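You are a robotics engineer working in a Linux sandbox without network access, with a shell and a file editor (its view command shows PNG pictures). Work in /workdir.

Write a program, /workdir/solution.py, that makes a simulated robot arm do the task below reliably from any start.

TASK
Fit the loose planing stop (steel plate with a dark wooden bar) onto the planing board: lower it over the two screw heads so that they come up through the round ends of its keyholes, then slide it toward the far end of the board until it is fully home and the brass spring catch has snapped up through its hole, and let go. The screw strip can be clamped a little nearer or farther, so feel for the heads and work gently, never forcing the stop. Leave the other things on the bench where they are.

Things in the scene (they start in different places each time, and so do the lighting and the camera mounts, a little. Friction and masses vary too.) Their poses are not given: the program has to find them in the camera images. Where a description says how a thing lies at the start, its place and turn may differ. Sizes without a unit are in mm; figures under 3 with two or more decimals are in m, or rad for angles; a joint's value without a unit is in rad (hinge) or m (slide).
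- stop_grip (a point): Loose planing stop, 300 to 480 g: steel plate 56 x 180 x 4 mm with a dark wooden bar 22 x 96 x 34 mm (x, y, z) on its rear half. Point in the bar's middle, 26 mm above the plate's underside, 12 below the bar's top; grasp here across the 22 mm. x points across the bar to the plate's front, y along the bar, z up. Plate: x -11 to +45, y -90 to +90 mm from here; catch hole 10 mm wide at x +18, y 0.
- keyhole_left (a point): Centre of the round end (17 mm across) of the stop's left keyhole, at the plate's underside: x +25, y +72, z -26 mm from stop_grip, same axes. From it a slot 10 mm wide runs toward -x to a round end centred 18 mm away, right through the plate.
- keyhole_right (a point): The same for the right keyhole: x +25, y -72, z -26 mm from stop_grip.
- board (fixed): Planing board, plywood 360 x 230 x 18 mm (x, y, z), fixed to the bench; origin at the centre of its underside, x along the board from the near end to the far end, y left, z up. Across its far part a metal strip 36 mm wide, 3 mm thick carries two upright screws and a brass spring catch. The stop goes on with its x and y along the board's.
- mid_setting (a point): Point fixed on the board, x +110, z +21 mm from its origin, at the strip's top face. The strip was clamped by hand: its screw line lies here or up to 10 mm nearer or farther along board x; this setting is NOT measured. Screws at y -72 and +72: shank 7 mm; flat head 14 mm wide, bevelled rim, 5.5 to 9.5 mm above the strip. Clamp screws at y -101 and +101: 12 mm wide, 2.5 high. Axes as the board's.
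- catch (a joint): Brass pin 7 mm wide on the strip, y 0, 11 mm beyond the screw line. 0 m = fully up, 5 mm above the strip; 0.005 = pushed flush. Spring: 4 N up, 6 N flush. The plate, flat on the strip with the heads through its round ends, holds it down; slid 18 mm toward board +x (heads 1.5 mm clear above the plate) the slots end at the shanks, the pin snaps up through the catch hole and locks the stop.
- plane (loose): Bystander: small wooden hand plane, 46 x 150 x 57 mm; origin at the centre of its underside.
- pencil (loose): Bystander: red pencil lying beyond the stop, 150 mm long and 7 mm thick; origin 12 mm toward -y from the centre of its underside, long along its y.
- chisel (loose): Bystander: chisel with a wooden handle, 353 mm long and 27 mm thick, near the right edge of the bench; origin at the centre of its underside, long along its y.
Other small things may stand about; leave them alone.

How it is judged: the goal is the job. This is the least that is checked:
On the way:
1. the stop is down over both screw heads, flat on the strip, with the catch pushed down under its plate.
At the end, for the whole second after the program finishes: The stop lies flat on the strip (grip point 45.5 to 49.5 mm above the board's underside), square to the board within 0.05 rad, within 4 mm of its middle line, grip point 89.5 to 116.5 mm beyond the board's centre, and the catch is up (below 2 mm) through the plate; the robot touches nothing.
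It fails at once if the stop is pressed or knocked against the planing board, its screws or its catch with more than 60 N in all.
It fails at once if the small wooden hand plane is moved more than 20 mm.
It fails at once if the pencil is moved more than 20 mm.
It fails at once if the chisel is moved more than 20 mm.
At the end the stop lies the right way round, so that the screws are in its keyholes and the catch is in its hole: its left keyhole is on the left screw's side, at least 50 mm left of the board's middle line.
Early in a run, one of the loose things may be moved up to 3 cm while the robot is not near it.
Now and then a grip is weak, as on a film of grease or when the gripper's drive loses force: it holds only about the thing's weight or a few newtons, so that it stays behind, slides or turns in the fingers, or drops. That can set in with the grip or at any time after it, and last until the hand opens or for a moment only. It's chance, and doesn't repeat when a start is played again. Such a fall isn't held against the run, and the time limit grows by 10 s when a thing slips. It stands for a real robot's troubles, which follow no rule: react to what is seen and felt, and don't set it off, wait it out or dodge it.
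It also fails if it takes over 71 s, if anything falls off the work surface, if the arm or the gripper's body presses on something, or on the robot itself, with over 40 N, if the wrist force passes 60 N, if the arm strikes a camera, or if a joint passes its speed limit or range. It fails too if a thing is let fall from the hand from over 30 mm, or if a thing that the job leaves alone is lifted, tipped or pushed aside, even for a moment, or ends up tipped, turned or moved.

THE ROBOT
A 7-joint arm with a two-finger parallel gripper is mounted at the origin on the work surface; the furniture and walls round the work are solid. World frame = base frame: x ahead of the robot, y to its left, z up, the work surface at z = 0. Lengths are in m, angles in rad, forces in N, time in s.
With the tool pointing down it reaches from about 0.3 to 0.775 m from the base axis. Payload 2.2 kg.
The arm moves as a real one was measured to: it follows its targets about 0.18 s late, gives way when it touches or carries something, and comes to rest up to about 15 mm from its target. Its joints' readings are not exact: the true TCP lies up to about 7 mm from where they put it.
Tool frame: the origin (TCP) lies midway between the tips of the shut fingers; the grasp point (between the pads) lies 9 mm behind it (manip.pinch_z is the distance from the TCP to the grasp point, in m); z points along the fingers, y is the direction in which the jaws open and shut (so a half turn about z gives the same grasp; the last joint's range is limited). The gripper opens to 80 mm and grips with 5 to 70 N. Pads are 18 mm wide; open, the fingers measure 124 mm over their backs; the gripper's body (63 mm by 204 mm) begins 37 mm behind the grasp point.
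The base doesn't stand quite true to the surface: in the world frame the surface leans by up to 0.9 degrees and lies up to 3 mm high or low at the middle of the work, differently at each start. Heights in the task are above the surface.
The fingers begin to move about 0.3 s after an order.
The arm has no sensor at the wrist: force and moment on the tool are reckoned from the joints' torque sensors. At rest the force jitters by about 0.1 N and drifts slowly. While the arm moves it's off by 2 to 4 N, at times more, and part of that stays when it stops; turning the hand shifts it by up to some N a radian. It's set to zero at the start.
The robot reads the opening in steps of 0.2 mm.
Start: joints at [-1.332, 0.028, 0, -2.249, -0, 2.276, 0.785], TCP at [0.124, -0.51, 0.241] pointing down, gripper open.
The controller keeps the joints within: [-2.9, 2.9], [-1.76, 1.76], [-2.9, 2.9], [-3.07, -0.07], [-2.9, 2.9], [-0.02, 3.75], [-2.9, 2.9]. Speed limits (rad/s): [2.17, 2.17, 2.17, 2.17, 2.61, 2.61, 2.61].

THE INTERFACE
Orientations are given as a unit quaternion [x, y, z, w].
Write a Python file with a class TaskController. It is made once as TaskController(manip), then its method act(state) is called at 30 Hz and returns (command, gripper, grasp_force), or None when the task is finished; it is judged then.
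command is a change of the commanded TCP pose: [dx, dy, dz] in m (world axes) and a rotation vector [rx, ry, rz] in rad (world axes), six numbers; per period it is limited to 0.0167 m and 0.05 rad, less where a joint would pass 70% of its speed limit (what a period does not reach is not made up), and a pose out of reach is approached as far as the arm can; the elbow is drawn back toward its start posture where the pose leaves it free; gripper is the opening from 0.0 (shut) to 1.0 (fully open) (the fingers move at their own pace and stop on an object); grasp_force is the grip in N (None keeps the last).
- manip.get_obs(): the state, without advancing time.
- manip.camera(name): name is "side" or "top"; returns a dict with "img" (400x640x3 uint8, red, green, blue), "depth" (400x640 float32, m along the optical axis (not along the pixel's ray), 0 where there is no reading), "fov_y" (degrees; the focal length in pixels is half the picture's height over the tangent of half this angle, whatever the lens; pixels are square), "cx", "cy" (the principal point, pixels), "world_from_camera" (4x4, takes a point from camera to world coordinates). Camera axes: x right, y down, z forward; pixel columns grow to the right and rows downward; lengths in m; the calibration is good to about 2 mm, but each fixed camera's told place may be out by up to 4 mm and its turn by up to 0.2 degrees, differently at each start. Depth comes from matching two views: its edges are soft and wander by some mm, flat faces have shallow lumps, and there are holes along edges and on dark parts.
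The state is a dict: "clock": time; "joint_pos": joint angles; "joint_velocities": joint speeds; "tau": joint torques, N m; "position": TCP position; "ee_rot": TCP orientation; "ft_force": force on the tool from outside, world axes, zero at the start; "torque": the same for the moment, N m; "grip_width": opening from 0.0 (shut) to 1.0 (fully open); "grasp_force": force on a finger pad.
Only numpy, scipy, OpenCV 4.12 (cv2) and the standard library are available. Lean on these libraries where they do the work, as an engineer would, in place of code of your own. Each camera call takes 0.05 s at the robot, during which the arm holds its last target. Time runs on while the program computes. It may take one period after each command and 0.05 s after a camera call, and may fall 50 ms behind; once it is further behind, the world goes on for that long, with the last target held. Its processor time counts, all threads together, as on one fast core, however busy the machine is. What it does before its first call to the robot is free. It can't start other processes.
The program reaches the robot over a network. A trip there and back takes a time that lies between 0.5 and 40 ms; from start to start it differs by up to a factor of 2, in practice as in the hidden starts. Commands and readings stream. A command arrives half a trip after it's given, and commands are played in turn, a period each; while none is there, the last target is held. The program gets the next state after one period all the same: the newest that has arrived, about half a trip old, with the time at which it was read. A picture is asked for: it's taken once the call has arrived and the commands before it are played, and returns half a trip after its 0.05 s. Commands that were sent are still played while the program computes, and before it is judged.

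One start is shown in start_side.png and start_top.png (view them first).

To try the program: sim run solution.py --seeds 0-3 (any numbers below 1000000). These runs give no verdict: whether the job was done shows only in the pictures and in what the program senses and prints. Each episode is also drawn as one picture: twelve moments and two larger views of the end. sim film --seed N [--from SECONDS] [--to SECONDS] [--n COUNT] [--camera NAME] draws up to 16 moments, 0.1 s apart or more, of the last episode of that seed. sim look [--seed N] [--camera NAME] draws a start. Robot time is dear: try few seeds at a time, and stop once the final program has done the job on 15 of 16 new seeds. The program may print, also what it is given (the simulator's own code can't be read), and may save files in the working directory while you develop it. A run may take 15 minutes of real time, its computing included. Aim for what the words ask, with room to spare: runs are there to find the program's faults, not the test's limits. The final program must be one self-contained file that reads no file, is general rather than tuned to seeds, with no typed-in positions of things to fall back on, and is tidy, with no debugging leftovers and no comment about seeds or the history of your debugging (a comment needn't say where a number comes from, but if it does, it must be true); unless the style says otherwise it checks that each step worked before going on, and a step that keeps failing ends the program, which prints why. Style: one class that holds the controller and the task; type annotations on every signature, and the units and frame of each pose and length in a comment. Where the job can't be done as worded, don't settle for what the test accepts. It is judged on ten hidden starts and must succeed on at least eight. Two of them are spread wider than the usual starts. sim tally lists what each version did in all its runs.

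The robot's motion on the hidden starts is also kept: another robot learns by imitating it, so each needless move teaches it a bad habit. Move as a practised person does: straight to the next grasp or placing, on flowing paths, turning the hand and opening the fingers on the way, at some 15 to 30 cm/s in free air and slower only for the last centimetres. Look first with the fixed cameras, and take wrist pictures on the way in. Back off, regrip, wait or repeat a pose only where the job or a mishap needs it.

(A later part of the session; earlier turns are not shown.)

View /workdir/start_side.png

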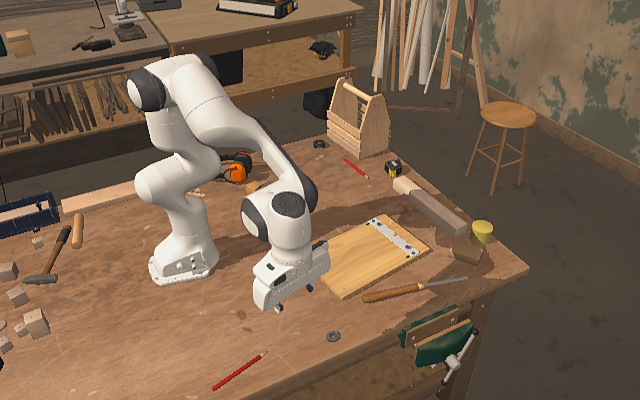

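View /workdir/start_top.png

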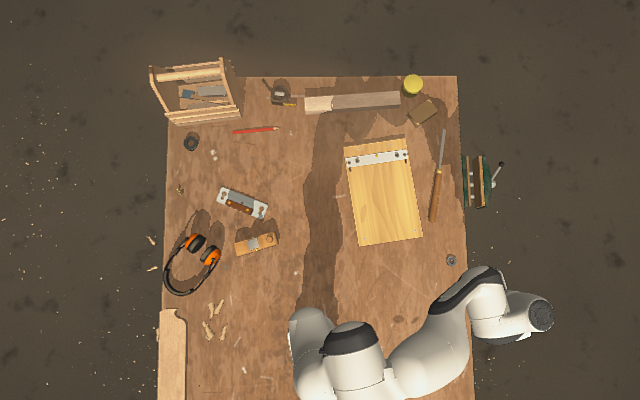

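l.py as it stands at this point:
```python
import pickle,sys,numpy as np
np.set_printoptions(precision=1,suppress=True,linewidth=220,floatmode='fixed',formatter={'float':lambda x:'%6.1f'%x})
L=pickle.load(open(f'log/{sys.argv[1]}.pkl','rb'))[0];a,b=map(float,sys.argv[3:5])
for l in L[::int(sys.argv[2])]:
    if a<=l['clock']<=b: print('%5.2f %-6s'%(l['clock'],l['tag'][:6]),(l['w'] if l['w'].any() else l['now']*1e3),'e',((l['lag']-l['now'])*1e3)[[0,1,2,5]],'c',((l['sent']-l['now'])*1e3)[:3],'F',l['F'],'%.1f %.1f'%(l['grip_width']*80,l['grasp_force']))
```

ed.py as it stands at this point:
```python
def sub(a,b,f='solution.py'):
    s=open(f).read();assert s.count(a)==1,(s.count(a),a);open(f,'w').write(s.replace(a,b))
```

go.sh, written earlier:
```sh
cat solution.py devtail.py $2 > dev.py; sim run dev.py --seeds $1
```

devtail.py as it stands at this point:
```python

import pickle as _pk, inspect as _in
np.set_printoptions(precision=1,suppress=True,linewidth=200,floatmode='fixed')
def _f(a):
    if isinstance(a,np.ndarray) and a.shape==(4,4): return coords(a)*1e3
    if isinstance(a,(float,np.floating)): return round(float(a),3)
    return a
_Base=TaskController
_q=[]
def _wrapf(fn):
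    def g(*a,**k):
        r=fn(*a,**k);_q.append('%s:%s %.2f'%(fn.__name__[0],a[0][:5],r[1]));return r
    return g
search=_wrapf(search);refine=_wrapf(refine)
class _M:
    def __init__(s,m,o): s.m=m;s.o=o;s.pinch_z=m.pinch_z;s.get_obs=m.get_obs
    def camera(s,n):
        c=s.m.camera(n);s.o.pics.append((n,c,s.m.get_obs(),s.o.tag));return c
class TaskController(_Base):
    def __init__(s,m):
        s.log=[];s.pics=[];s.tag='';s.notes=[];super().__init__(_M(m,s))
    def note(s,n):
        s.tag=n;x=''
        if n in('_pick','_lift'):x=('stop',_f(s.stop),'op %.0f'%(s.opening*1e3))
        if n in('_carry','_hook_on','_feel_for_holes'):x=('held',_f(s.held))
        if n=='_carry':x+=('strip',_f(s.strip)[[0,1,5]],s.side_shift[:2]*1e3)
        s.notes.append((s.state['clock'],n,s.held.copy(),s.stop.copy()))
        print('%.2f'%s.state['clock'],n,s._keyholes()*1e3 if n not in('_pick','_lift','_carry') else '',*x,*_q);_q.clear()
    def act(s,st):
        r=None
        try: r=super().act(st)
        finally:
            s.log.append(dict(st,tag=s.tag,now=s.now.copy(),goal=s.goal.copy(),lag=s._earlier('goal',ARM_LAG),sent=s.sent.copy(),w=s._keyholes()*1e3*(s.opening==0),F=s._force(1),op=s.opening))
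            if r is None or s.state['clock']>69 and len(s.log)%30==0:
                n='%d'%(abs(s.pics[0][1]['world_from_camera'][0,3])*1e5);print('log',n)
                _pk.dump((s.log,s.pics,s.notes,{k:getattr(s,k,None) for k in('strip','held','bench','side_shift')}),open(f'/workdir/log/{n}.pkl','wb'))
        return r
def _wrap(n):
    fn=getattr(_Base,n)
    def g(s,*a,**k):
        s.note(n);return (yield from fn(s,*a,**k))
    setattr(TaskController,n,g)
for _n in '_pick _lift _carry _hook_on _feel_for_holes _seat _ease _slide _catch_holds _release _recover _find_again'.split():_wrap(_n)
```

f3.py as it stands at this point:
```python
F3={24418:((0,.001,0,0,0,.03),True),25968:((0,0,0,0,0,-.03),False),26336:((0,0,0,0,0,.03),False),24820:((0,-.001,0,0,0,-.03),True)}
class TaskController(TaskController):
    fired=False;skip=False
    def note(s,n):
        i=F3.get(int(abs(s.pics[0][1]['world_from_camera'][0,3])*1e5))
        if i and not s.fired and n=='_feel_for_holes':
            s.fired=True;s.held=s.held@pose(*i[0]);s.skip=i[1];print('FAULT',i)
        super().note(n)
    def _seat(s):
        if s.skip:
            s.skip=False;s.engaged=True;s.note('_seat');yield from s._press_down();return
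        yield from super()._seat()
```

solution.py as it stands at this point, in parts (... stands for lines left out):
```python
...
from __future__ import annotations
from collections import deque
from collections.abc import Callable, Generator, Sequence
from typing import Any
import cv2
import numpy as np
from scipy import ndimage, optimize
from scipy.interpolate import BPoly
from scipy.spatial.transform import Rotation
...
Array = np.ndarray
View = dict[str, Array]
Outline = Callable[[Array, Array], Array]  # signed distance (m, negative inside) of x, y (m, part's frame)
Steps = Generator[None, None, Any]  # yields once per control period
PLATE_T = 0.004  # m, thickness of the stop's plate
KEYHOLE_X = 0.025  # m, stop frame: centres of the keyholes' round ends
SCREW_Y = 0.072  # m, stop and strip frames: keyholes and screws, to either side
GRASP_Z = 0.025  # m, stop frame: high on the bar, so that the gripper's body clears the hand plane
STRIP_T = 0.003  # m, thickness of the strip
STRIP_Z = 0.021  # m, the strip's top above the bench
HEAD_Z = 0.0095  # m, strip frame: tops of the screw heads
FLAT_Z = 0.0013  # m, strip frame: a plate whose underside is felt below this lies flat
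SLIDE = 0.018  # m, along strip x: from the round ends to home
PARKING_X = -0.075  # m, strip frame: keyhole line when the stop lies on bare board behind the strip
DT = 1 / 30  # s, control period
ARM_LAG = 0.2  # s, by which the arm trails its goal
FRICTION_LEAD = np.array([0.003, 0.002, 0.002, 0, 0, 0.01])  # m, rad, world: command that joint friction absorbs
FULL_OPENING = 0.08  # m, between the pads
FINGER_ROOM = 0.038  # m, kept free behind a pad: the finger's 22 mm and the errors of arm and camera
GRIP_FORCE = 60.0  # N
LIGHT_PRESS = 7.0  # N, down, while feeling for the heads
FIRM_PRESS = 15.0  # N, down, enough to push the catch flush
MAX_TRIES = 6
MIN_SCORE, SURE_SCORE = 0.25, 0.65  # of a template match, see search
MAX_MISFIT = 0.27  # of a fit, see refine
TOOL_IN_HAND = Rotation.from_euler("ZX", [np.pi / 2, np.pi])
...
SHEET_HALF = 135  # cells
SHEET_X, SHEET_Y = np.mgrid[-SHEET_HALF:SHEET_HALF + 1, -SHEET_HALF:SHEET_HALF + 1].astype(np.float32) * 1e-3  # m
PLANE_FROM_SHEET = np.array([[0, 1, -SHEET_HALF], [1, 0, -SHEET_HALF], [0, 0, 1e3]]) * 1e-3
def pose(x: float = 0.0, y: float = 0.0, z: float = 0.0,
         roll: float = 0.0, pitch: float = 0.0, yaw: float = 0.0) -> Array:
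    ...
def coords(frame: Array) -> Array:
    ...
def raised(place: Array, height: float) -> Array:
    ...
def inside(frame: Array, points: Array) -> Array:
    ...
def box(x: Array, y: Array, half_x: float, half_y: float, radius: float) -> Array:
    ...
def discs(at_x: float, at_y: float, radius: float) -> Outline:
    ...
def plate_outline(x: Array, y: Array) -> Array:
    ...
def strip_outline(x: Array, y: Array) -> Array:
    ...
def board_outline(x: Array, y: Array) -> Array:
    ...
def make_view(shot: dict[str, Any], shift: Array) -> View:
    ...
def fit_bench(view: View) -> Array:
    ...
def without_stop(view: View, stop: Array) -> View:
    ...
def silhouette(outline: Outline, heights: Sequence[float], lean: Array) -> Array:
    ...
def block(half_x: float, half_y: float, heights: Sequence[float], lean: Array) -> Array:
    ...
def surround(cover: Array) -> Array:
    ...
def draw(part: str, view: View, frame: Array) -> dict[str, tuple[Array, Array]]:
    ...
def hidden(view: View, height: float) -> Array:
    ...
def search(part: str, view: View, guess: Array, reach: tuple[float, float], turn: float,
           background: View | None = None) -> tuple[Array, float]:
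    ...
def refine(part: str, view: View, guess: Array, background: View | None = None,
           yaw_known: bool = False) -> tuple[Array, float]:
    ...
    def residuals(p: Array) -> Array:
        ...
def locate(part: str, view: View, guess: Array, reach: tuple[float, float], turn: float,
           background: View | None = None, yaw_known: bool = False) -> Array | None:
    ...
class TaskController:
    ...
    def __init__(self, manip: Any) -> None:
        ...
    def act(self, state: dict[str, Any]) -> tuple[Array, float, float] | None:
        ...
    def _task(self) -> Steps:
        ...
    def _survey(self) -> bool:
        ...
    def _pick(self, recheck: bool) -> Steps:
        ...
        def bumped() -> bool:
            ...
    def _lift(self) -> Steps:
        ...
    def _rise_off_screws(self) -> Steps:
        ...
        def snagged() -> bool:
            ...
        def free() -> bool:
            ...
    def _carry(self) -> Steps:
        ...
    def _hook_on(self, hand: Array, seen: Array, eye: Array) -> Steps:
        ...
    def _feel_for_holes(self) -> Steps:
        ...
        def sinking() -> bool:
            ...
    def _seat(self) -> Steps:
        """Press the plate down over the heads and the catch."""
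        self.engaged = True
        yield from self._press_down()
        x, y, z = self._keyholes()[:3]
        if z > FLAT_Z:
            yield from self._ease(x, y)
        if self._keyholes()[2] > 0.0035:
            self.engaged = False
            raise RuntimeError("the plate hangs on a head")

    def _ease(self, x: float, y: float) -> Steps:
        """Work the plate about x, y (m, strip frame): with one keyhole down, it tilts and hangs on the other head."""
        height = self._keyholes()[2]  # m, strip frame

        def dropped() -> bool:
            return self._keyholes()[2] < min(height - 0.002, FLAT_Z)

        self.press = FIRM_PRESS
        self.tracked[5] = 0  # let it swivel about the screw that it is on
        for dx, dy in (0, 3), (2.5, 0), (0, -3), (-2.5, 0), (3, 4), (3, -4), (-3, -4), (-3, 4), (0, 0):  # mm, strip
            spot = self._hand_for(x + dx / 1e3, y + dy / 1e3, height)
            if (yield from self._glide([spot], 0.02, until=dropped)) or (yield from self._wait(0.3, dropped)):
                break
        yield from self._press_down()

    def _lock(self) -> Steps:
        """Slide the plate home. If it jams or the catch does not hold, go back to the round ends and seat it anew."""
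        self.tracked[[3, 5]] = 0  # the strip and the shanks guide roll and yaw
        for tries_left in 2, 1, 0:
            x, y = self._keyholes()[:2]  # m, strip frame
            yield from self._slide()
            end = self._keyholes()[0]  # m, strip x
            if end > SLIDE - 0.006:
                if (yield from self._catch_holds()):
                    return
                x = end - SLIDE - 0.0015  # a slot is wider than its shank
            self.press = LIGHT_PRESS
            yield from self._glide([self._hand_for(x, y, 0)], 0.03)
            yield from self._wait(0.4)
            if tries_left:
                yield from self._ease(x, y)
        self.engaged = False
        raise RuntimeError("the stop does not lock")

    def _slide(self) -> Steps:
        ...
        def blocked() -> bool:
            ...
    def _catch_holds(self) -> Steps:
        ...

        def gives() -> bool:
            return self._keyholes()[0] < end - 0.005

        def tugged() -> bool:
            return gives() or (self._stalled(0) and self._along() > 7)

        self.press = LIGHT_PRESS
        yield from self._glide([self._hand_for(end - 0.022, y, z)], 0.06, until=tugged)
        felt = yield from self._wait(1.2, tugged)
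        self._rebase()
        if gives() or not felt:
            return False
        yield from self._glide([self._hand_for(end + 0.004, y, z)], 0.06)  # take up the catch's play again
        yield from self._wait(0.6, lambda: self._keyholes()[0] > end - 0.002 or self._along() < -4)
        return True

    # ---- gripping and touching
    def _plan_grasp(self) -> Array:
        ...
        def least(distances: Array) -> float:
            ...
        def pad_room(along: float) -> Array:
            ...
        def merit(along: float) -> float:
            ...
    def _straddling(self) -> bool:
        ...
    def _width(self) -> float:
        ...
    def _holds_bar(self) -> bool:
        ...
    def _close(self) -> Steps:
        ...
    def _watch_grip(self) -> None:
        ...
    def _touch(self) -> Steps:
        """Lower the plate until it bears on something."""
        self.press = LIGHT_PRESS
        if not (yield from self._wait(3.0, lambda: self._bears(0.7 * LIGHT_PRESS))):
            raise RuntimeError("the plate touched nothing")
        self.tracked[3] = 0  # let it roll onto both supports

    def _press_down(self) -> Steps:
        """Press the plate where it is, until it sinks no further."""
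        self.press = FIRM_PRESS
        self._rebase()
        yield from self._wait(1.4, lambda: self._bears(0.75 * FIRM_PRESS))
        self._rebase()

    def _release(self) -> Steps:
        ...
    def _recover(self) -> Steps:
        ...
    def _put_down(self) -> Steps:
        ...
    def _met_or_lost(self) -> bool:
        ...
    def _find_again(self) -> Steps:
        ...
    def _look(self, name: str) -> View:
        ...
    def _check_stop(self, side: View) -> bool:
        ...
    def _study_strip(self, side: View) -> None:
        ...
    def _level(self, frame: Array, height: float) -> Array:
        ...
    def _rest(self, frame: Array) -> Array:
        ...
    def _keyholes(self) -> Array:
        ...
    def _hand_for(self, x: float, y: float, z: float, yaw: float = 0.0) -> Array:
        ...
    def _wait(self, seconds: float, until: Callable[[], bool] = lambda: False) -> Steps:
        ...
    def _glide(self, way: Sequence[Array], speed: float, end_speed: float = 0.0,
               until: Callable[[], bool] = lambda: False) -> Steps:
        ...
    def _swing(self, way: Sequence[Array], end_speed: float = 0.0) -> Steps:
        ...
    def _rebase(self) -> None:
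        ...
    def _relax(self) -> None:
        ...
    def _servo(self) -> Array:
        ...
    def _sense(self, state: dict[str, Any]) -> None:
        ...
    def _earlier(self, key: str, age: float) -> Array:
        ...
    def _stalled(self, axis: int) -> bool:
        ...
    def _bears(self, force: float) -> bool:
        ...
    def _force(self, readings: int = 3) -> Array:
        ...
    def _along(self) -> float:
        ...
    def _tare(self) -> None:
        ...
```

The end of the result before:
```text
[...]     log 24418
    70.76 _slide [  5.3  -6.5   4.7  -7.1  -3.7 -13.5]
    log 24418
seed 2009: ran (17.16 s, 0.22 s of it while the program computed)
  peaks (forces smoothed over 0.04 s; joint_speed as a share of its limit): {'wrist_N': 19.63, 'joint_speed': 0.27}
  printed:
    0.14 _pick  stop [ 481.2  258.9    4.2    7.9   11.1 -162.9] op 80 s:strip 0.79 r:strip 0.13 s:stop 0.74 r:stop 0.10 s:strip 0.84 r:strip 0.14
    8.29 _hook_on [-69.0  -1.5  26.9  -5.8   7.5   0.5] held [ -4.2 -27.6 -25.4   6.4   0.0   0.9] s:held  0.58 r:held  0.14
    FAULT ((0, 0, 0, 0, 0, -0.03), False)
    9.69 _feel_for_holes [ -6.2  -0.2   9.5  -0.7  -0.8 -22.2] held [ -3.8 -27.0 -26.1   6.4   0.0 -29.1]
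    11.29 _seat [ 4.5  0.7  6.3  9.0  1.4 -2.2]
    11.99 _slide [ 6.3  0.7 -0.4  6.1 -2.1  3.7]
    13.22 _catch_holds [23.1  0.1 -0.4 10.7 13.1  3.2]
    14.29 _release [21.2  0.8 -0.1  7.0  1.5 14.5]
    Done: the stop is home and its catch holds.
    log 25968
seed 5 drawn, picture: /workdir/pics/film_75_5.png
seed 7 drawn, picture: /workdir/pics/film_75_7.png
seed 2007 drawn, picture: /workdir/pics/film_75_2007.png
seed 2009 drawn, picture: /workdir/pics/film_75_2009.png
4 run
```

```bash
cd /workdir && python3 l.py 24418 4 10.5 21 | cut -c1-175; python3 l.py 26336 4 10.5 17 | cut -c1-175
```

```text
10.56 _feel_ [  -5.1   -0.1    8.9    4.6   -7.0   -8.3] e [  -0.4    0.1    0.3    8.3] c [   3.6   -3.6  -11.7] F [  -0.2    3.1    8.9] 21.6 59.9
10.69 _feel_ [  -4.7   -0.4    8.9    3.3   -5.6   -8.1] e [   1.0    0.4    0.1    8.1] c [   5.8   -2.6  -10.4] F [  -1.5    2.2    8.7] 21.6 59.9
10.82 _feel_ [  -3.8   -0.8    9.1    3.2   -2.0   -7.2] e [   1.9    0.9   -0.3    7.2] c [   7.5   -1.3   -9.6] F [  -1.5   -0.0    7.9] 21.6 59.9
10.96 _feel_ [  -2.1   -1.0    9.2    3.4    0.2   -6.1] e [   1.9    1.2   -0.4    6.1] c [   8.2   -0.3   -8.7] F [  -1.7    0.2    8.3] 21.6 59.9
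11.09 _feel_ [   0.1   -0.9    9.3    3.5    1.1   -4.5] e [   1.6    1.1   -0.2    4.5] c [   8.4    0.2   -8.4] F [  -2.4   -0.3    6.4] 21.6 59.9
11.22 _feel_ [   2.3   -0.2    8.7    4.6    2.2   -2.3] e [   1.3    0.4    0.5    2.3] c [   8.4   -0.7   -8.2] F [   0.5   -0.9    5.4] 21.6 59.9
11.36 _seat  [   3.4    1.5    4.4    8.6    7.4    0.6] e [  -0.4    0.3    1.9   -0.7] c [  -1.1    1.6   -7.7] F [  -0.4   -1.0    7.6] 21.6 59.9
11.49 _seat  [   3.4    0.9    4.2   11.2    7.8   -1.1] e [  -0.5    0.9    2.1    1.0] c [  -1.1    1.7  -11.5] F [  -0.7   -1.0    7.7] 21.6 59.9
11.62 _seat  [   3.4    0.9    4.0   12.6    7.5   -1.7] e [  -0.4    0.9    0.3    1.6] c [  -1.1    2.2  -15.3] F [   0.4   -1.4    8.7] 21.6 59.9
11.76 _seat  [   3.3    0.9    3.6   13.9    6.6   -2.4] e [  -0.4    1.0    0.6    2.4] c [  -1.4    2.7  -18.6] F [  -0.8   -0.4   12.5] 21.6 59.9
11.89 _slide [   3.4    0.9    3.4   14.5    5.6   -2.1] e [   0.0    0.0    0.2    2.1] c [   6.7    1.0  -20.1] F [  -2.3   -0.0   14.4] 21.6 59.9
12.03 _slide [   3.5    0.9    3.4   14.9    4.8   -1.6] e [   0.6    0.1    0.2    1.5] c [  11.9    2.3  -20.4] F [  -3.2    0.1   15.4] 21.6 59.9
12.16 _slide [   3.7    0.9    3.4   14.3    4.4   -0.0] e [   4.4    0.5    0.0    0.0] c [  19.2    3.6  -20.1] F [  -4.9   -0.9   15.3] 21.6 59.9
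12.29 _slide [   4.4    0.9    3.5   12.3    4.4    3.7] e [   7.7    0.9   -0.0   -3.8] c [  25.0    4.7  -19.8] F [  -9.7   -0.7   15.5] 21.6 60.0
12.43 _slide [   5.3    0.8    3.5   10.5    6.7    9.1] e [  10.7    1.4   -0.1   -9.2] c [  28.4    5.8  -18.7] F [  -9.1   -0.2   15.7] 21.6 60.0
12.56 _slide [  14.9    0.3    4.4    8.1   -4.7    6.8] e [   5.4    1.4   -0.7   -6.8] c [  21.1    6.1  -20.6] F [  -3.6   -1.2   10.8] 21.6 59.9
12.69 _slide [  23.6    0.6    4.9    8.7  -10.3    5.8] e [   1.0    0.7   -0.9   -5.7] c [  14.6    4.5  -20.7] F [  -6.6   -3.3   21.9] 21.6 59.9
12.82 _slide [  24.5    0.7    5.0   13.1   -2.7   -6.1] e [   3.7    0.8   -0.7    6.1] c [  18.3    5.4  -18.3] F [  -5.8   -1.5   17.3] 21.6 60.0
12.96 _slide [  25.3    0.7    5.0   15.0    0.5  -12.0] e [   4.6    0.8   -0.2   12.0] c [  18.2    5.5  -17.0] F [  -7.1   -1.1   15.6] 21.6 60.0
13.09 _catch [  25.8    0.6    4.9   16.7    3.5  -17.4] e [   0.0    0.0    0.0   17.4] c [   3.4    1.3  -15.3] F [  -7.8   -2.6   16.6] 21.6 60.0
13.22 _catch [  26.0    0.4    4.9   17.1    3.9  -20.4] e [  -0.2    0.1   -0.0   20.3] c [ -11.4   -1.4  -10.0] F [  -7.0   -2.1   14.5] 21.6 60.0
13.36 _catch [  25.6    0.2    4.9   16.9    0.8  -21.4] e [  -1.8    0.1    0.1   21.4] c [ -21.2   -3.0   -4.6] F [  -1.6    1.5   13.3] 21.6 60.0
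13.49 _catch [  24.9   -0.3    5.1   14.2   -8.9  -23.4] e [  -8.7   -0.1    0.0   23.4] c [ -28.6   -2.9   -1.4] F [   1.7    1.3    8.9] 21.6 59.9
13.62 _catch [  19.5   -1.3    5.1   13.2  -11.0  -28.2] e [   0.0    0.0    0.0   28.3] c [  -8.6   -0.3   -0.6] F [   3.7    1.0    8.0] 21.6 60.0
13.76 _catch [  12.6   -0.9    4.7   15.3   -5.4  -31.5] e [   6.7    0.3    0.3   31.5] c [   5.8    1.0   -0.0] F [  -1.3    2.1    6.0] 21.6 60.0
13.89 _catch [  13.1    0.1    4.8   14.3   -4.9  -26.7] e [   4.8   -0.7    0.1   26.7] c [  -0.7   -0.0   -2.3] F [   1.1   -1.3    3.4] 21.6 59.9
14.03 _catch [  13.1    0.1    4.8   13.7   -4.6  -25.7] e [   1.1   -0.4   -0.0   25.7] c [  -5.2    0.6   -5.1] F [   1.3   -0.9    3.8] 21.6 60.0
14.16 _catch [  13.0    0.1    4.7   13.7   -4.4  -25.5] e [  -2.6   -0.2    0.1   25.5] c [  -8.8    0.8   -6.9] F [   1.2   -1.0    5.3] 21.6 60.0
14.29 _catch [  12.8    0.1    4.5   13.7   -4.2  -25.6] e [  -6.0    0.0    0.2   25.6] c [ -11.5    1.0   -7.2] F [   1.8   -0.7    7.7] 21.6 60.0
14.43 _catch [  12.7   -0.0    4.4   13.3   -5.0  -25.8] e [  -6.4    0.1    0.3   25.8] c [ -12.4    1.1   -4.6] F [   1.5    0.1   11.5] 21.6 60.0
14.56 _ease  [  12.7   -0.0    4.4   12.9   -5.5  -25.7] e [  -6.4    0.2    0.1   25.7] c [ -14.3    3.4   -5.0] F [   1.8   -0.3    9.7] 21.6 60.0
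14.69 _ease  [  12.2   -0.0    4.4   12.9   -4.9  -25.6] e [  -5.9    0.2   -0.0   25.6] c [ -15.2    5.2   -9.0] F [   1.5   -1.6    8.6] 21.6 60.0
14.82 _ease  [  11.7    0.1    4.3   11.3   -7.0  -25.1] e [  -5.5    2.1    0.2   25.1] c [ -16.6    7.6  -12.6] F [   2.2   -0.6   11.5] 21.6 60.0
14.96 _ease  [  11.6    0.1    4.3    9.7   -9.8  -24.7] e [  -5.4    3.0    0.3   24.7] c [ -18.2    8.3  -14.6] F [   1.6   -1.5   13.5] 21.6 60.0
15.09 _ease  [  11.3    0.2    4.2    8.4  -11.0  -23.8] e [  -5.1    3.0    0.2   23.8] c [ -14.7    4.9  -15.2] F [   2.6   -1.7   14.6] 21.6 60.0
15.22 _ease  [  11.2    0.2    4.2    7.8  -10.7  -22.8] e [  -4.5    2.5    0.1   22.8] c [ -13.3    3.3  -15.5] F [   2.6   -1.4   14.8] 21.6 60.0
15.36 _ease  [  11.2    0.1    4.2    7.6  -10.5  -22.3] e [  -2.6    0.7    0.0   22.4] c [ -13.9    3.0  -15.8] F [   3.0   -1.0   14.6] 21.6 60.0
15.49 _ease  [  11.2    0.1    4.2    7.2  -10.4  -21.7] e [  -2.2    0.3   -0.0   21.8] c [ -16.3    3.2  -15.9] F [   2.9   -0.9   14.9] 21.6 60.0
15.62 _ease  [  11.1    0.1    4.2    6.7  -10.1  -20.8] e [  -2.2    0.3    0.0   20.8] c [ -21.0    1.2  -15.8] F [   3.2   -0.9   15.2] 21.6 60.0
15.76 _ease  [  10.8   -0.1    4.1    6.6   -9.1  -20.4] e [  -2.7   -0.5    0.0   20.5] c [ -23.3   -0.3  -15.1] F [   3.3   -0.4   15.9] 21.6 60.0
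15.89 _ease  [   9.9   -0.3    4.1    7.3   -6.6  -20.7] e [  -3.3   -2.3   -0.0   20.7] c [ -23.2   -1.4  -14.5] F [   3.5    0.5   15.9] 21.6 60.0
16.02 _ease  [   8.3   -0.5    4.1    8.3   -3.6  -21.3] e [  -1.9   -2.0   -0.1   21.3] c [ -22.2    1.2  -14.3] F [   3.4    1.7   15.5] 21.6 60.0
16.16 _ease  [   7.5   -0.5    4.1    8.9   -1.6  -21.3] e [  -1.1   -1.9   -0.1   21.3] c [ -23.3    4.7  -14.3] F [   4.3    0.9   14.9] 21.6 60.0
16.29 _ease  [   6.3   -0.0    4.1    9.0    0.1  -20.4] e [  -1.3   -0.9   -0.0   20.4] c [ -22.3    4.8  -14.9] F [   3.6    0.6   14.3] 21.6 60.0
16.43 _ease  [   4.6    0.4    4.0    9.2    2.4  -19.7] e [  -1.0    0.2    0.1   19.6] c [ -19.9    4.5  -16.2] F [   3.9   -0.4   12.7] 21.6 60.0
16.56 _ease  [   3.4    0.6    3.8    9.3    3.9  -19.4] e [   0.1    0.2    0.2   19.3] c [ -14.8    5.9  -17.6] F [   3.5   -2.0   13.5] 21.6 60.0
16.69 _ease  [   3.3    0.6    3.8    9.0    4.2  -18.8] e [   0.2    0.2    0.1   18.8] c [  -9.8    7.7  -18.6] F [   3.2   -2.4   13.7] 21.6 60.0
16.82 _ease  [   3.4    0.7    3.8    8.9    4.3  -18.2] e [   2.2    1.9    0.0   18.2] c [  -5.2   11.0  -19.6] F [   2.9   -3.9   13.7] 21.6 60.0
16.96 _ease  [   3.4    0.8    3.7    8.6    4.5  -17.2] e [   4.1    3.4    0.0   17.1] c [  -2.8   12.8  -20.6] F [   2.6   -5.5   13.6] 21.6 60.0
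17.09 _ease  [   3.5    0.9    3.8    8.2    4.6  -16.3] e [   5.2    4.3   -0.0   16.2] c [  -1.3   14.3  -21.9] F [   2.1   -6.6   13.5] 21.6 60.0
17.23 _ease  [   3.6    1.2    3.8    7.8    4.7  -14.7] e [   5.1    4.1   -0.0   14.6] c [   0.6   10.8  -22.9] F [   0.4   -6.8   14.0] 21.6 60.0
17.36 _ease  [   3.7    1.2    3.8    7.3    4.9  -13.7] e [   5.1    4.0   -0.0   13.7] c [   2.7    9.0  -23.6] F [   0.6   -5.8   14.1] 21.6 60.0
17.49 _ease  [   3.7    1.2    3.7    7.3    4.9  -13.7] e [   5.3    1.4    0.0   13.7] c [   4.7    5.1  -24.2] F [  -0.7   -5.5   14.9] 21.6 60.0
17.62 _ease  [   3.9    1.1    3.7    7.2    4.6  -13.8] e [   5.3   -1.1    0.0   13.8] c [   6.2    3.2  -23.8] F [  -3.0   -4.3   15.9] 21.6 60.0
17.76 _ease  [   4.0    1.0    3.8    7.1    4.4  -13.9] e [   5.4   -3.7   -0.0   13.9] c [   7.9    0.8  -22.7] F [  -3.9   -2.9   16.4] 21.6 60.0
17.89 _ease  [   4.2    0.8    3.8    7.0    4.2  -14.0] e [   5.3   -3.6   -0.1   13.9] c [   7.7    0.3  -21.4] F [  -4.7   -1.6   16.6] 21.6 60.0
18.02 _ease  [   4.7    0.6    3.9    6.7    3.5  -13.9] e [   4.7   -3.4   -0.1   13.9] c [   1.9   -1.3  -21.0] F [  -2.2   -3.0   12.9] 21.6 60.0
18.16 _ease  [   6.0   -0.0    4.1    6.0    1.7  -14.0] e [   2.1   -3.0   -0.2   14.0] c [  -3.8   -2.3  -22.3] F [  -0.4   -0.9   13.2] 21.6 60.0
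18.29 _ease  [   6.1   -0.2    4.1    6.8    1.1  -14.6] e [  -0.6   -3.2   -0.1   14.6] c [  -4.9   -3.6  -24.0] F [   0.7    0.8   12.7] 21.6 60.0
18.43 _ease  [   6.1   -0.2    4.1    7.9    0.3  -15.3] e [  -2.6   -3.2    0.1   15.3] c [  -5.9   -4.9  -25.5] F [  -0.0    1.8   14.0] 21.6 60.0
18.56 _ease  [   6.1   -0.3    4.0    8.7   -0.2  -15.9] e [  -2.6   -3.2    0.1   15.9] c [  -7.1   -3.0  -25.8] F [  -0.6    2.1   14.8] 21.6 60.0
18.69 _ease  [   6.1   -0.3    4.0    9.3   -0.6  -16.2] e [  -2.6   -3.2    0.0   16.2] c [  -8.6    0.2  -25.7] F [  -1.3    2.0   15.5] 21.6 60.0
18.82 _ease  [   6.2   -0.2    4.0    9.3   -0.8  -16.1] e [  -2.8   -1.2    0.0   16.1] c [ -10.2    3.8  -25.2] F [  -2.3    1.1   16.0] 21.6 60.0
18.96 _ease  [   6.2   -0.2    3.9    9.0   -1.6  -16.0] e [  -3.0    1.3    0.2   16.0] c [ -11.7    6.5  -22.6] F [  -4.1   -0.1   19.9] 21.6 60.0
19.09 _ease  [   6.2   -0.1    3.9    8.4   -3.0  -15.9] e [  -3.3    3.9    0.1   16.0] c [ -13.2    9.0  -18.9] F [  -2.9   -1.1   18.4] 21.6 60.0
19.23 _ease  [   6.2   -0.0    4.0    7.6   -4.8  -15.8] e [  -3.3    4.5   -0.0   15.9] c [ -14.5   10.0  -17.2] F [  -0.9   -2.0   15.9] 21.6 60.0
19.36 _ease  [   6.2    0.1    4.0    7.0   -6.1  -15.7] e [  -3.2    4.4   -0.0   15.8] c [ -11.3    6.8  -17.2] F [   0.7   -2.8   14.5] 21.6 60.0
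19.49 _ease  [   6.1    0.1    4.0    6.9   -6.3  -15.8] e [  -2.7    3.9    0.0   15.8] c [  -7.8    4.9  -17.7] F [   0.8   -2.2   14.3] 21.6 60.0
19.62 _ease  [   6.1    0.1    4.0    6.9   -6.3  -15.8] e [  -0.9    1.9    0.0   15.8] c [  -7.7    5.0  -18.2] F [   0.9   -2.2   14.4] 21.6 60.0
19.76 _ease  [   6.2    0.1    4.0    6.9   -6.3  -15.8] e [   0.2    0.7   -0.0   15.8] c [  -7.8    5.5  -18.7] F [   0.8   -2.2   14.5] 21.6 60.0
19.89 _slide [   6.1    0.1    4.0    6.9   -6.3  -15.8] e [   0.0    0.0   -0.0   15.8] c [   5.7    0.6  -19.2] F [   0.8   -2.3   14.4] 21.6 60.0
20.02 _slide [   6.4   -0.0    4.2    8.3   -3.5  -15.7] e [  -0.4    0.1   -0.3   15.8] c [   8.8    1.7  -21.0] F [  -2.0   -2.1   12.4] 21.6 60.0
20.16 _slide [   7.6   -0.0    4.2   12.1    4.0  -14.9] e [   1.9    0.4   -0.4   14.9] c [  13.8    2.9  -22.5] F [  -3.7   -1.4   13.2] 21.6 60.0
20.29 _slide [  11.8   -0.1    4.2   12.4    1.2  -12.9] e [   1.7    0.5   -0.1   12.8] c [  13.2    3.6  -23.4] F [  -2.5   -2.0   15.3] 21.6 60.0
20.43 _slide [  16.2   -0.2    4.2   12.8    1.2  -10.1] e [   1.3    0.6    0.0   10.1] c [  13.6    4.2  -22.6] F [  -5.8   -1.4   17.7] 21.6 60.0
20.56 _slide [  18.0   -0.2    4.4   14.3    7.1   -7.1] e [   3.4    0.9   -0.4    7.0] c [  17.5    4.8  -22.6] F [  -4.8   -2.4   14.4] 21.6 60.0
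20.69 _slide [  24.4    0.9    4.8   13.6    1.6   -3.1] e [   1.2   -0.3   -0.5    3.1] c [  11.4    2.2  -22.7] F [  -8.2   -3.0   20.7] 21.6 60.0
20.82 _catch [  24.6    0.9    4.6   17.9   10.9   -8.3] e [   0.0    0.0    0.0    8.2] c [  -0.5    0.1  -20.0] F [  -7.2   -2.6   16.3] 21.6 60.0
20.96 _catch [  24.9    0.7    4.6   18.6   12.2  -10.7] e [  -0.4    0.1   -0.0   10.6] c [ -11.6   -1.4  -14.7] F [  -6.8   -1.4   15.9] 21.6 60.0
10.52 _feel_ [  -4.5   -0.1    9.2    6.7    0.0    8.1] e [   1.5    0.3    0.3   -8.2] c [   7.7   -4.3   -9.7] F [  -1.7    4.0    6.5] 21.6 59.9
10.65 _feel_ [  -2.6   -0.6    9.1    6.7    0.6    3.0] e [   1.4    0.6    0.3   -3.1] c [   8.1   -3.5   -9.8] F [  -1.1    2.2    7.4] 21.6 59.9
10.78 _feel_ [  -0.8   -0.9    8.8    6.4    1.6    0.3] e [   1.3    0.9    0.3   -0.4] c [   8.6   -2.8   -9.1] F [  -1.9    0.7    8.2] 21.6 59.9
10.92 _feel_ [   1.7   -0.2    7.4    7.7    1.6    1.0] e [   0.7    0.3    1.6   -1.1] c [   7.9   -4.2   -8.7] F [   2.4    1.6    2.4] 21.6 59.8
11.05 _seat  [   3.2   -0.0    5.5   10.5    4.0    0.6] e [  -1.4    0.6    0.3   -0.8] c [  -3.1    1.2  -11.0] F [   0.4    1.9    4.3] 21.6 59.8
11.18 _seat  [   3.2   -0.0    5.2   12.6    4.1   -0.8] e [  -1.5    0.6    0.5    0.6] c [  -3.2    1.2  -14.7] F [   0.1    0.8    7.9] 21.6 59.8
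11.32 _seat  [   3.1   -0.0    4.9   14.1    4.3   -1.4] e [  -1.3    0.6    0.5    1.2] c [  -3.6    1.5  -18.5] F [   0.8    0.2    9.6] 21.6 59.9
11.45 _seat  [   3.0   -0.0    4.6   15.5    4.4   -2.1] e [  -1.3    0.6    0.5    1.9] c [  -4.1    1.9  -22.0] F [   1.3   -1.0   11.2] 21.6 59.9
11.58 _ease  [   3.0   -0.0    4.4   16.7    4.1   -2.6] e [  -0.0    0.0    0.1    2.4] c [   0.5    4.0  -24.0] F [   0.6   -1.5   13.3] 21.6 59.9
11.72 _ease  [   3.0    0.1    4.3   17.0    4.0   -2.4] e [  -0.0   -0.1    0.1    2.2] c [   0.9    5.2  -24.7] F [   0.2   -3.0   14.7] 21.6 59.9
11.85 _ease  [   3.1    0.2    4.4   15.8    3.9   -2.2] e [   0.2    2.4    0.0    2.0] c [   1.0    8.1  -24.8] F [  -0.6   -3.0   14.8] 21.6 59.9
11.98 _ease  [   3.4    0.5    4.5   15.0    2.6   -2.8] e [  -0.2    2.9   -0.1    2.6] c [   0.2    8.2  -25.2] F [   0.3   -3.9   14.0] 21.6 59.9
12.12 _ease  [   4.1    1.1    4.7   14.6    0.1   -3.6] e [  -0.9    2.4   -0.3    3.4] c [   2.2    3.0  -25.6] F [  -0.2   -4.4   15.6] 21.6 59.9
12.25 _ease  [   4.3    1.1    4.8   14.6   -0.5   -3.7] e [  -0.7    1.9   -0.3    3.6] c [   3.4    1.4  -25.0] F [   0.2   -3.3   15.5] 21.6 59.9
12.38 _ease  [   4.4    1.1    4.9   15.2   -0.8   -3.7] e [   0.6   -0.3   -0.1    3.5] c [   4.0    0.6  -25.0] F [  -1.0   -2.8   15.1] 21.6 59.8
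12.52 _ease  [   4.9    1.1    4.9   15.5   -1.5   -3.2] e [   0.4   -0.8   -0.0    3.0] c [   1.8    0.5  -24.8] F [  -1.6   -1.9   15.6] 21.6 59.8
12.65 _ease  [   5.6    1.1    4.9   15.6   -2.3   -2.5] e [  -0.2   -0.7   -0.0    2.3] c [  -3.9   -1.5  -24.5] F [  -0.8    0.0   15.8] 21.6 59.8
12.78 _ease  [   5.5    1.0    4.9   16.5   -2.5   -2.9] e [  -1.1   -1.5   -0.0    2.8] c [  -6.4   -3.2  -23.9] F [   0.4    1.6   15.6] 21.6 59.8
12.92 _ease  [   5.5    1.0    4.8   18.0   -2.6   -3.8] e [  -3.0   -3.1    0.1    3.6] c [  -8.3   -5.0  -23.8] F [   0.7    2.7   15.1] 21.6 59.8
13.05 _ease  [   5.5    0.9    4.8   19.3   -2.8   -4.3] e [  -3.0   -3.0    0.1    4.1] c [ -10.6   -2.8  -23.5] F [   0.4    3.7   15.5] 21.6 59.8
13.18 _ease  [   5.5    0.9    4.7   19.6   -2.7   -3.9] e [  -3.0   -3.0    0.0    3.7] c [ -13.9    0.3  -22.9] F [   0.5    3.0   16.0] 21.6 59.9
13.32 _ease  [   5.4    1.0    4.7   19.0   -2.5   -2.9] e [  -4.0   -1.4    0.1    2.7] c [ -16.4    0.8  -21.9] F [   1.4    1.7   16.7] 21.6 59.9
13.45 _ease  [   5.4    1.0    4.6   18.7   -2.3   -2.4] e [  -4.9    0.3    0.1    2.2] c [ -18.1    0.8  -20.4] F [   1.9    1.7   17.3] 21.6 59.9
13.58 _ease  [   5.3    1.0    4.6   18.3   -2.1   -2.4] e [  -4.8    0.3    0.0    2.2] c [ -15.4    1.8  -18.7] F [   2.9    1.5   16.8] 21.6 59.9
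13.72 _ease  [   5.3    1.0    4.7   17.9   -2.1   -2.7] e [  -4.9    0.2   -0.1    2.5] c [ -11.6    3.0  -17.6] F [   2.1    0.9   15.9] 21.6 59.9
13.85 _ease  [   5.3    1.1    4.8   16.6   -1.9   -3.2] e [  -2.5    1.3   -0.1    3.1] c [  -9.1    5.2  -16.9] F [   2.2    0.0   15.9] 21.6 59.9
13.98 _ease  [   5.2    1.2    5.0   15.1   -1.1   -4.6] e [  -0.1    2.3   -0.2    4.4] c [  -8.3    6.3  -16.9] F [   2.5   -0.9   14.5] 21.6 59.9
14.12 _ease  [   5.1    1.3    5.1   13.8   -0.5   -5.9] e [   1.2    2.8   -0.2    5.8] c [  -8.0    7.3  -17.7] F [   2.6   -1.6   13.9] 21.6 59.9
14.25 _ease  [   5.0    1.3    5.1   12.9   -0.1   -7.0] e [   1.3    2.8   -0.0    6.9] c [  -8.2    3.5  -18.4] F [   1.5   -2.8   14.6] 21.6 59.9
14.38 _ease  [   5.0    1.2    5.1   12.5    0.1   -7.4] e [   1.3    2.8   -0.0    7.2] c [  -8.6    1.2  -18.6] F [   1.8   -2.6   14.3] 21.6 59.9
14.52 _ease  [   4.9    1.2    5.1   12.6    0.4   -7.5] e [   0.9    0.3   -0.1    7.4] c [  -9.6   -3.0  -19.7] F [   2.6   -1.7   13.5] 21.6 59.9
14.65 _ease  [   4.9    1.0    5.1   12.6    0.5   -7.8] e [   0.6   -2.2   -0.0    7.7] c [  -9.6   -5.3  -21.2] F [   2.9   -0.0   13.0] 21.6 59.9
14.78 _ease  [   4.5    0.6    5.0   12.9    2.1   -8.4] e [   0.5   -4.5    0.1    8.2] c [  -8.8   -7.7  -22.5] F [   2.4   -0.1   13.8] 21.6 59.9
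14.92 _ease  [   3.7   -0.2    4.7   13.5    4.4   -9.8] e [   1.2   -3.9    0.3    9.6] c [  -8.7   -7.0  -23.2] F [   3.6    0.2   13.6] 21.6 59.9
15.05 _ease  [   2.9   -1.8    4.1   13.7    6.5  -11.9] e [   2.2   -2.5    0.7   11.7] c [ -12.1   -5.0  -24.3] F [   1.0    2.3   15.3] 21.6 59.9
15.18 _ease  [   2.8   -2.3    4.1   14.4    6.5  -13.0] e [   1.1   -1.8    0.5   12.8] c [ -15.5   -4.3  -22.7] F [  -0.1    2.5   17.6] 21.6 59.9
15.32 _ease  [   2.8   -2.4    4.1   14.9    6.4  -13.3] e [  -1.5   -1.2   -0.0   13.1] c [ -17.0   -4.6  -20.4] F [   0.1    2.8   18.0] 21.6 59.9
15.45 _ease  [   2.7   -2.5    4.1   15.5    6.3  -13.6] e [  -3.5   -0.9   -0.1   13.4] c [ -18.4   -5.0  -18.6] F [   0.6    2.8   16.5] 21.6 59.9
15.58 _ease  [   2.5   -2.6    4.2   16.2    6.4  -14.2] e [  -3.2   -0.8   -0.1   13.9] c [ -18.9   -1.9  -18.0] F [   1.8    2.7   15.3] 21.6 59.9
15.72 _ease  [   2.2   -2.8    4.2   16.8    6.5  -14.8] e [  -2.9   -0.6   -0.1   14.6] c [ -18.8    1.3  -18.1] F [   2.5    0.7   14.6] 21.6 59.9
15.85 _ease  [   2.2   -2.7    4.2   16.5    4.3  -14.8] e [  -2.5    1.3    0.0   14.5] c [ -18.5    5.9  -18.4] F [   2.1    1.1   14.6] 21.6 59.9
15.98 _ease  [   2.1   -2.5    4.2   16.2    1.6  -14.5] e [  -2.0    3.7    0.1   14.4] c [ -18.5    9.3  -18.5] F [   3.0   -1.1   14.9] 21.6 59.9
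16.12 _ease  [   1.7   -2.1    4.2   16.0    1.0  -13.7] e [  -1.1    5.9    0.1   13.5] c [ -18.0   11.4  -18.3] F [   1.5   -1.0   15.2] 21.6 59.9
16.25 _ease  [   0.5   -0.9    3.9   16.3    2.5  -11.3] e [  -0.1    5.2    0.3   11.1] c [ -16.8   10.3  -18.6] F [   1.7   -1.3   13.5] 21.6 59.9
16.38 _ease  [  -2.9    0.5    0.6   14.5    9.0   -5.7] e [   0.0    0.0    0.0    5.4] c [   0.0    0.0  -18.3] F [   4.8   -0.9    9.9] 21.6 59.9
16.52 _ease  [  -2.8    0.7   -0.4    8.7    6.2    1.7] e [   0.1   -0.2    1.2   -1.8] c [   0.2   -0.3  -20.8] F [   1.3    1.2   11.0] 21.6 59.9
16.65 _slide [  -2.8    0.7   -1.0    8.9    6.7    1.6] e [   0.0   -0.0    0.2   -1.8] c [   4.2   -0.7  -22.9] F [  -0.0    1.7   12.2] 21.6 60.0
16.78 _slide [  -2.6    0.8   -1.9    9.0    7.3    0.9] e [  -0.2   -0.1    1.2   -1.0] c [   8.0   -2.3  -24.1] F [  -0.6    1.9   13.3] 21.6 60.1
16.92 _slide [   0.5    0.3   -2.0    8.4    3.0   -0.5] e [  -0.5    0.4    0.8    0.4] c [   9.0   -2.2  -25.1] F [  -2.9    1.2   15.4] 21.6 60.0
```

```bash
cd /workdir && python3 - <<'E'
from ed import sub
sub('''        for dx, dy in (0, 3), (2.5, 0), (0, -3), (-2.5, 0), (3, 4), (3, -4), (-3, -4), (-3, 4), (0, 0):  # mm, strip
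            spot = self._hand_for(x + dx / 1e3, y + dy / 1e3, height)
            if (yield from self._glide([spot], 0.02, until=dropped)) or (yield from self._wait(0.3, dropped)):
                break
        yield from self._press_down()
''','''        for dx, dy in (-5, 0), (0, 3), (4, 0), (0, -3), (-6, -2), (-6, 2), (0, 0):  # mm, strip frame
            yield from self._drag(x + dx / 1e3, y + dy / 1e3, dropped)
            if dropped():
                break
        yield from self._press_down()
''')
sub('''            self.press = LIGHT_PRESS
            yield from self._glide([self._hand_for(x, y, 0)], 0.03)
            yield from self._wait(0.4)
            if tries_left:
                yield from self._ease(x, y)
''','''            if tries_left:
                yield from self._ease(x, y)
        yield from self._drag(x, y)
''')
sub('''    def _press_down(self)''','''    def _drag(self, x: float, y: float, until: Callable[[], bool] = lambda: False) -> Steps:
        """Draw the pressed plate to x, y (m, strip frame) or until blocked. Friction holds it back, so aim beyond."""
        spot, start = np.array([x, y]), self._keyholes()
        heading = (spot - start[:2]) / np.linalg.norm(spot - start[:2])

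        def over() -> bool:
            return until() or (spot - self._keyholes()[:2]) @ heading < 0.001 or np.hypot(*self._force()[:2]) > 12

        self._rebase()
        yield from self._wait(0.2, until)
        yield from self._glide([self._hand_for(*(spot + 0.008 * heading), start[2])], 0.02, until=over)
        yield from self._wait(0.6, over)
        self._rebase()

    def _press_down(self)''')
E
awk 'length>120' solution.py; sed -i 's/_ease _slide/_ease _drag _slide/' devtail.py; sed -i "s/25968:((0,0,0,0,0,-.03)/25968:((0,.0015,0,0,0,.025)/; s/24820:((0,-.001,0,0,0,-.03)/24820:((0,0,0,0,0,.035)/" f3.py;  sh go.sh 5,7,2007,2009 f3.py | grep -v "_carry\|_lift\|_pick\|_hook"
```

```text
seed 5: ran (25.32 s, 0.29 s of it while the program computed)
  peaks (forces smoothed over 0.04 s; joint_speed as a share of its limit): {'wrist_N': 19.2, 'joint_speed': 0.31}
  printed:
    FAULT ((0, 0, 0, 0, 0, 0.035), True)
    10.26 _feel_for_holes [-5.1  3.6  9.5  2.2 -3.9 40.6] held [ -7.0  22.1 -27.2   4.7   0.0  36.4]
    11.86 _seat [ 2.4  0.3  6.2 11.3  5.0 -2.4]
    12.43 _slide [ 4.1  1.0  3.3 19.5  5.2 -4.7]
    13.49 _catch_holds [23.1  0.2  3.1 20.7 16.6 -3.6]
    14.16 _ease [16.9  1.0  3.5 17.8 -8.9 -9.8]
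    14.16 _drag [16.9  1.0  3.5 17.8 -8.9 -9.8]
    15.96 _drag [ -0.4   2.5   2.8  15.5  -2.6 -10.1]
    16.69 _drag [ 3.1  4.1  3.2 15.6  7.9 -0.2]
    17.56 _drag [ 7.1  1.8  3.4 16.2  5.4 -5.2]
    18.52 _drag [  6.5  -3.4   2.6  13.6  -5.9 -12.9]
    19.73 _drag [ -1.6  -0.5   2.5  16.0  -1.4 -11.4]
    20.06 _slide [-2.7  1.1  0.3  7.9 -3.4  0.8]
    21.32 _catch_holds [18.4 -0.3 -1.0  8.4 26.3 11.0]
    22.46 _release [16.5 -0.2 -1.1  2.9  2.2  6.8]
    Done: the stop is home and its catch holds.
    log 24820
seed 7: ran (17.45 s, 0.36 s of it while the program computed)
  peaks (forces smoothed over 0.04 s; joint_speed as a share of its limit): {'wrist_N': 16.64, 'joint_speed': 0.28}
  printed:
    FAULT ((0, 0, 0, 0, 0, 0.03), False)
    9.62 _feel_for_holes [-5.7  2.8  9.5  1.7 -3.6 18.1] held [ -2.4 -23.6 -26.5   8.0   0.0  30.8]
    10.98 _seat [1.3 0.7 5.4 9.7 3.9 4.9]
    11.52 _ease [ 1.3 -0.0  3.6 15.5  7.7  0.9]
    11.52 _drag [ 1.3 -0.0  3.6 15.5  7.7  0.9]
    12.62 _slide [-4.1  0.8 -1.7  7.6 -9.8  3.3]
    13.72 _catch_holds [16.7 -0.4 -2.0  5.2 15.8 -2.1]
    14.58 _release [ 15.4   0.1  -0.9  -0.2 -16.2  -0.5]
    Done: the stop is home and its catch holds.
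    log 26336
seed 2007: ran (20.27 s, 0.17 s of it while the program computed)
  peaks (forces smoothed over 0.04 s; joint_speed as a share of its limit): {'wrist_N': 17.03, 'joint_speed': 0.29}
  printed:
    FAULT ((0, 0.001, 0, 0, 0, 0.03), True)
    9.72 _feel_for_holes [-4.8  4.8  9.5  2.8 -4.9 32.8] held [ -2.5  -5.8 -26.9   6.8   0.0  30.4]
    11.22 _seat [2.6 2.1 5.9 8.1 5.6 0.5]
    11.69 _slide [ 3.9  1.2  4.3 14.4  4.5 -2.8]
    12.93 _catch_holds [ 24.7   0.3   4.8  18.5   8.7 -15.0]
    13.46 _ease [ 18.8  -1.3   5.1  14.8  -8.2 -25.4]
    13.46 _drag [ 18.8  -1.3   5.1  14.8  -8.2 -25.4]
    15.26 _drag [  0.0   0.7   3.2  11.2  -3.5 -25.3]
    15.56 _slide [ -1.2   2.2  -0.3   2.7  -4.5 -10.6]
    16.56 _catch_holds [18.1  2.3 -1.3  4.8  9.4  1.8]
    17.39 _release [17.3  1.9 -0.8 -2.9 -9.5  1.3]
    Done: the stop is home and its catch holds.
    log 24418
seed 2009: ran (16.47 s, 0.16 s of it while the program computed)
  peaks (forces smoothed over 0.04 s; joint_speed as a share of its limit): {'wrist_N': 17.9, 'joint_speed': 0.27}
  printed:
    FAULT ((0, 0.0015, 0, 0, 0, 0.025), False)
    9.60 _feel_for_holes [-6.2  2.8  9.5 -1.0 -0.2 33.0] held [ -3.0 -26.0 -26.3   6.4   0.0  28.1]
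    10.73 _seat [-0.0 -0.6  6.5  1.2 -3.0 -7.0]
    11.33 _slide [ 1.5  0.2 -0.4  5.3 -0.8 -7.4]
    12.50 _catch_holds [22.5  0.0 -0.4 10.3 14.3 -7.7]
    13.60 _release [21.1  0.3 -0.2  8.9  5.1 -5.1]
    Done: the stop is home and its catch holds.
    log 25968
seed 5 drawn, picture: /workdir/pics/film_79_5.png
seed 7 drawn, picture: /workdir/pics/film_79_7.png
seed 2007 drawn, picture: /workdir/pics/film_79_2007.png
seed 2009 drawn, picture: /workdir/pics/film_79_2009.png
4 run
```

```bash
cd /workdir && python3 - <<'E'
from ed import sub
sub("if self._keyholes()[2] > 0.0035:","if self._keyholes()[2] > FLAT_Z + 0.001:")
E
sed -i "s/_slide_home/_slide/" f1.py; sh go.sh 4,5,7 "f1.py fault.py" | cut -c1-150
```

```text
seed 4: ran (20.91 s, 0.22 s of it while the program computed)
  peaks (forces smoothed over 0.04 s; joint_speed as a share of its limit): {'wrist_N': 18.23, 'joint_speed': 0.26}
  printed:
    0.17 _pick  stop [ 507.1  170.3    2.5   -4.9   10.8 -322.2] op 80 s:strip 0.79 r:strip 0.16 s:stop 0.78 r:stop 0.08 s:strip 0.83 r:strip 0.18
    5.41 _lift  stop [ 527.7  165.6    2.3   -7.6    2.5 -313.5] op 0 s:stop 0.80 r:stop 0.11 s:strip 0.84 r:strip 0.17 r:strip 0.17
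    5.78 _carry  held [  0.0   1.5 -25.0   8.0   0.0   0.0] strip [ 570.7 -269.8 -251.8] [-3.2  0.7]
    7.87 _hook_on [-76.2   2.0  26.3  -7.1  -0.4   0.3] held [ -8.9   1.9 -25.0   8.0   0.0  -0.9] s:held  0.52 r:held  0.11
    9.13 _feel_for_holes [-7.6  0.1  9.5 -1.2 -1.0 12.0] held [ -8.8   2.4 -25.5   8.0   0.0  -0.9]
    10.00 _seat [ 0.0 -0.2  5.4 -1.0 -2.2  1.0]
    10.53 _slide [ 0.4  0.0  0.1 -0.3  2.2  0.5]
    FAULT weak 11.0667 [ 9.0 -1.6 -0.8 -2.8 -9.5 -2.8]
    Try 1 failed at 11.1 s: the grip is weak.
    11.13 _recover [ 12.5  -1.8  -0.9  -2.8 -10.8  -3.1]
    11.13 _release [ 12.5  -1.8  -0.9  -2.8 -10.8  -3.1]
    13.57 _slide [17.1 -2.1 -0.6 -4.8 -2.1 -8.2]
    Try 2 failed at 14.1 s: the fingers slid down the bar.
    14.13 _recover [20.5 -2.4 -9.0 -2.8  8.9 -7.7]
    14.13 _release [20.5 -2.4 -9.0 -2.8  8.9 -7.7]
    16.50 _slide [ 19.6  -3.5   0.4  -0.7   6.8 -10.9]
    16.90 _catch_holds [ 20.3  -3.6   0.4  -0.9   5.0 -10.8]
    18.03 _release [ 18.9  -4.1   0.5   1.2   1.8 -13.2]
    Done: the stop is home and its catch holds.
    log 28737
seed 5: ran (23.08 s, 0.18 s of it while the program computed)
  peaks (forces smoothed over 0.04 s; joint_speed as a share of its limit): {'wrist_N': 17.48, 'joint_speed': 0.31}
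  printed:
    0.16 _pick  stop [ 408.3  312.1    6.4   13.0   -0.4 -402.0] op 80 s:strip 0.76 r:strip 0.16 s:stop 0.71 r:stop 0.08 s:strip 0.82 r:strip 0.17
    5.53 _lift  stop [ 408.3  312.1    6.4    9.0  -10.0 -398.5] op 0 s:stop 0.78 r:stop 0.11 s:strip 0.84 r:strip 0.16 r:strip 0.16
    6.16 _carry  held [  0.0  14.5 -24.8   4.8   0.0   0.0] strip [ 653.5 -211.2 -127.4] [-2.9 -5.3]
    8.75 _hook_on [-70.5   5.0  25.7 -11.9   1.1  -8.0] held [ -8.2  19.7 -24.8   4.8   0.0   0.0] s:held  0.46 r:held  0.10
    10.08 _feel_for_holes [-4.9  2.9  9.5  2.0 -3.9  4.7] held [ -6.9  22.4 -27.3   4.8   0.0   0.0]
    FAULT weak 10.1167 [-4.9  2.9  9.5  2.0 -3.9  4.7]
    Try 1 failed at 10.2 s: the grip is weak.
    10.18 _recover [-5.1  3.0  9.1  2.8 -3.5  4.4]
    12.82 _release [-77.6   1.8  -1.1  -1.5  -3.1  -7.3]
    13.40 _pick  stop [ 552.0 -196.5   17.9   13.0   -0.4 -134.7] op 37 s:held  0.43 r:held  0.10
    14.13 _lift  stop [ 558.2 -197.3   17.9   13.1    0.6 -131.4] op 0
    14.50 _carry  held [  0.0  20.0 -24.5   2.0   0.0   0.0] strip [ 653.5 -211.2 -127.4] [-2.9 -5.3]
    15.02 _hook_on [-73.2   0.8  26.6   0.7  -3.3  -4.1] held [ -6.1  20.5 -24.5   2.0   0.0  -3.3] s:held  0.45 r:held  0.10
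    16.45 _feel_for_holes [-7.2 -0.3  9.5  2.5 -3.7  4.4] held [ -6.1  20.6 -24.6   2.0   0.0  -3.3]
    17.25 _seat [-0.9  0.5  6.4  0.4 -1.3 -0.5]
    18.05 _slide [-0.3  0.8 -0.1  0.8  1.6 -0.9]
    19.05 _catch_holds [19.5  0.3  0.0  0.4  8.0  3.2]
    20.22 _release [18.0  1.2  0.3 -0.5  5.8  0.5]
    Done: the stop is home and its catch holds.
    log 24820
seed 7: ran (21.62 s, 0.22 s of it while the program computed)
  peaks (forces smoothed over 0.04 s; joint_speed as a share of its limit): {'wrist_N': 17.5, 'joint_speed': 0.28}
  printed:
    0.16 _pick  stop [408.9 243.8   5.0  10.8 -10.8  30.1] op 80 s:strip 0.81 r:strip 0.14 s:stop 0.74 r:stop 0.11 s:strip 0.83 r:strip 0.18
    5.39 _lift  stop [399.2 237.5   4.9  11.1 -16.2  51.5] op 0 s:stop 0.71 r:stop 0.14 s:strip 0.83 r:strip 0.18 r:strip 0.18
    5.99 _carry  held [  0.0 -27.4 -25.0   8.0   0.0   0.0] strip [ 665.9 -226.7 -163.4] [ 5.1 -3.2]
    8.34 _hook_on [-74.3  -7.7  26.6 -13.0   1.1 -23.4] held [ -7.6 -33.8 -25.1   8.0   0.0  -0.4] s:held  0.57 r:held  0.13
    Try 1 failed at 9.2 s: the plate did not land at the height of the heads.
    9.21 _recover [-8.4 -0.5 21.4 -3.1 -7.1  0.0]
    11.28 _release [-77.1   2.6   0.7  -0.2  -3.4   0.0]
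    11.87 _pick  stop [ 575.4 -198.6   20.0   10.8  -10.8 -163.6] op 37 s:held  0.55 r:held  0.12
    12.60 _lift  stop [ 575.1 -198.6   20.0   10.9  -10.3 -158.1] op 0
    12.97 _carry  held [  0.0 -27.5 -24.0  -0.1   0.0   0.0] strip [ 665.9 -226.7 -163.4] [ 5.1 -3.2]
    13.58 _hook_on [-68.8  -3.5  24.0   2.8   4.5 -18.9] held [ -1.1 -28.6 -24.0  -0.1   0.0  -4.1] s:held  0.60 r:held  0.11
    15.02 _feel_for_holes [-7.5 -1.0  9.5  2.9 -0.6  7.7] held [ -1.2 -28.8 -23.7  -0.1   0.0  -4.1]
    15.78 _seat [-0.5  0.3  5.5  1.3 -6.0  0.1]
    16.42 _slide [-0.2  0.4  0.0  0.5 -1.0  0.2]
    17.42 _catch_holds [20.0 -0.3 -0.1  0.3  9.9 -3.6]
    18.75 _release [18.1  0.7  0.3 -1.9 13.0 -0.1]
    Done: the stop is home and its catch holds.
    log 26336
seed 4 drawn, picture: /workdir/pics/film_82_4.png
seed 5 drawn, picture: /workdir/pics/film_82_5.png
seed 7 drawn, picture: /workdir/pics/film_82_7.png
3 run
```

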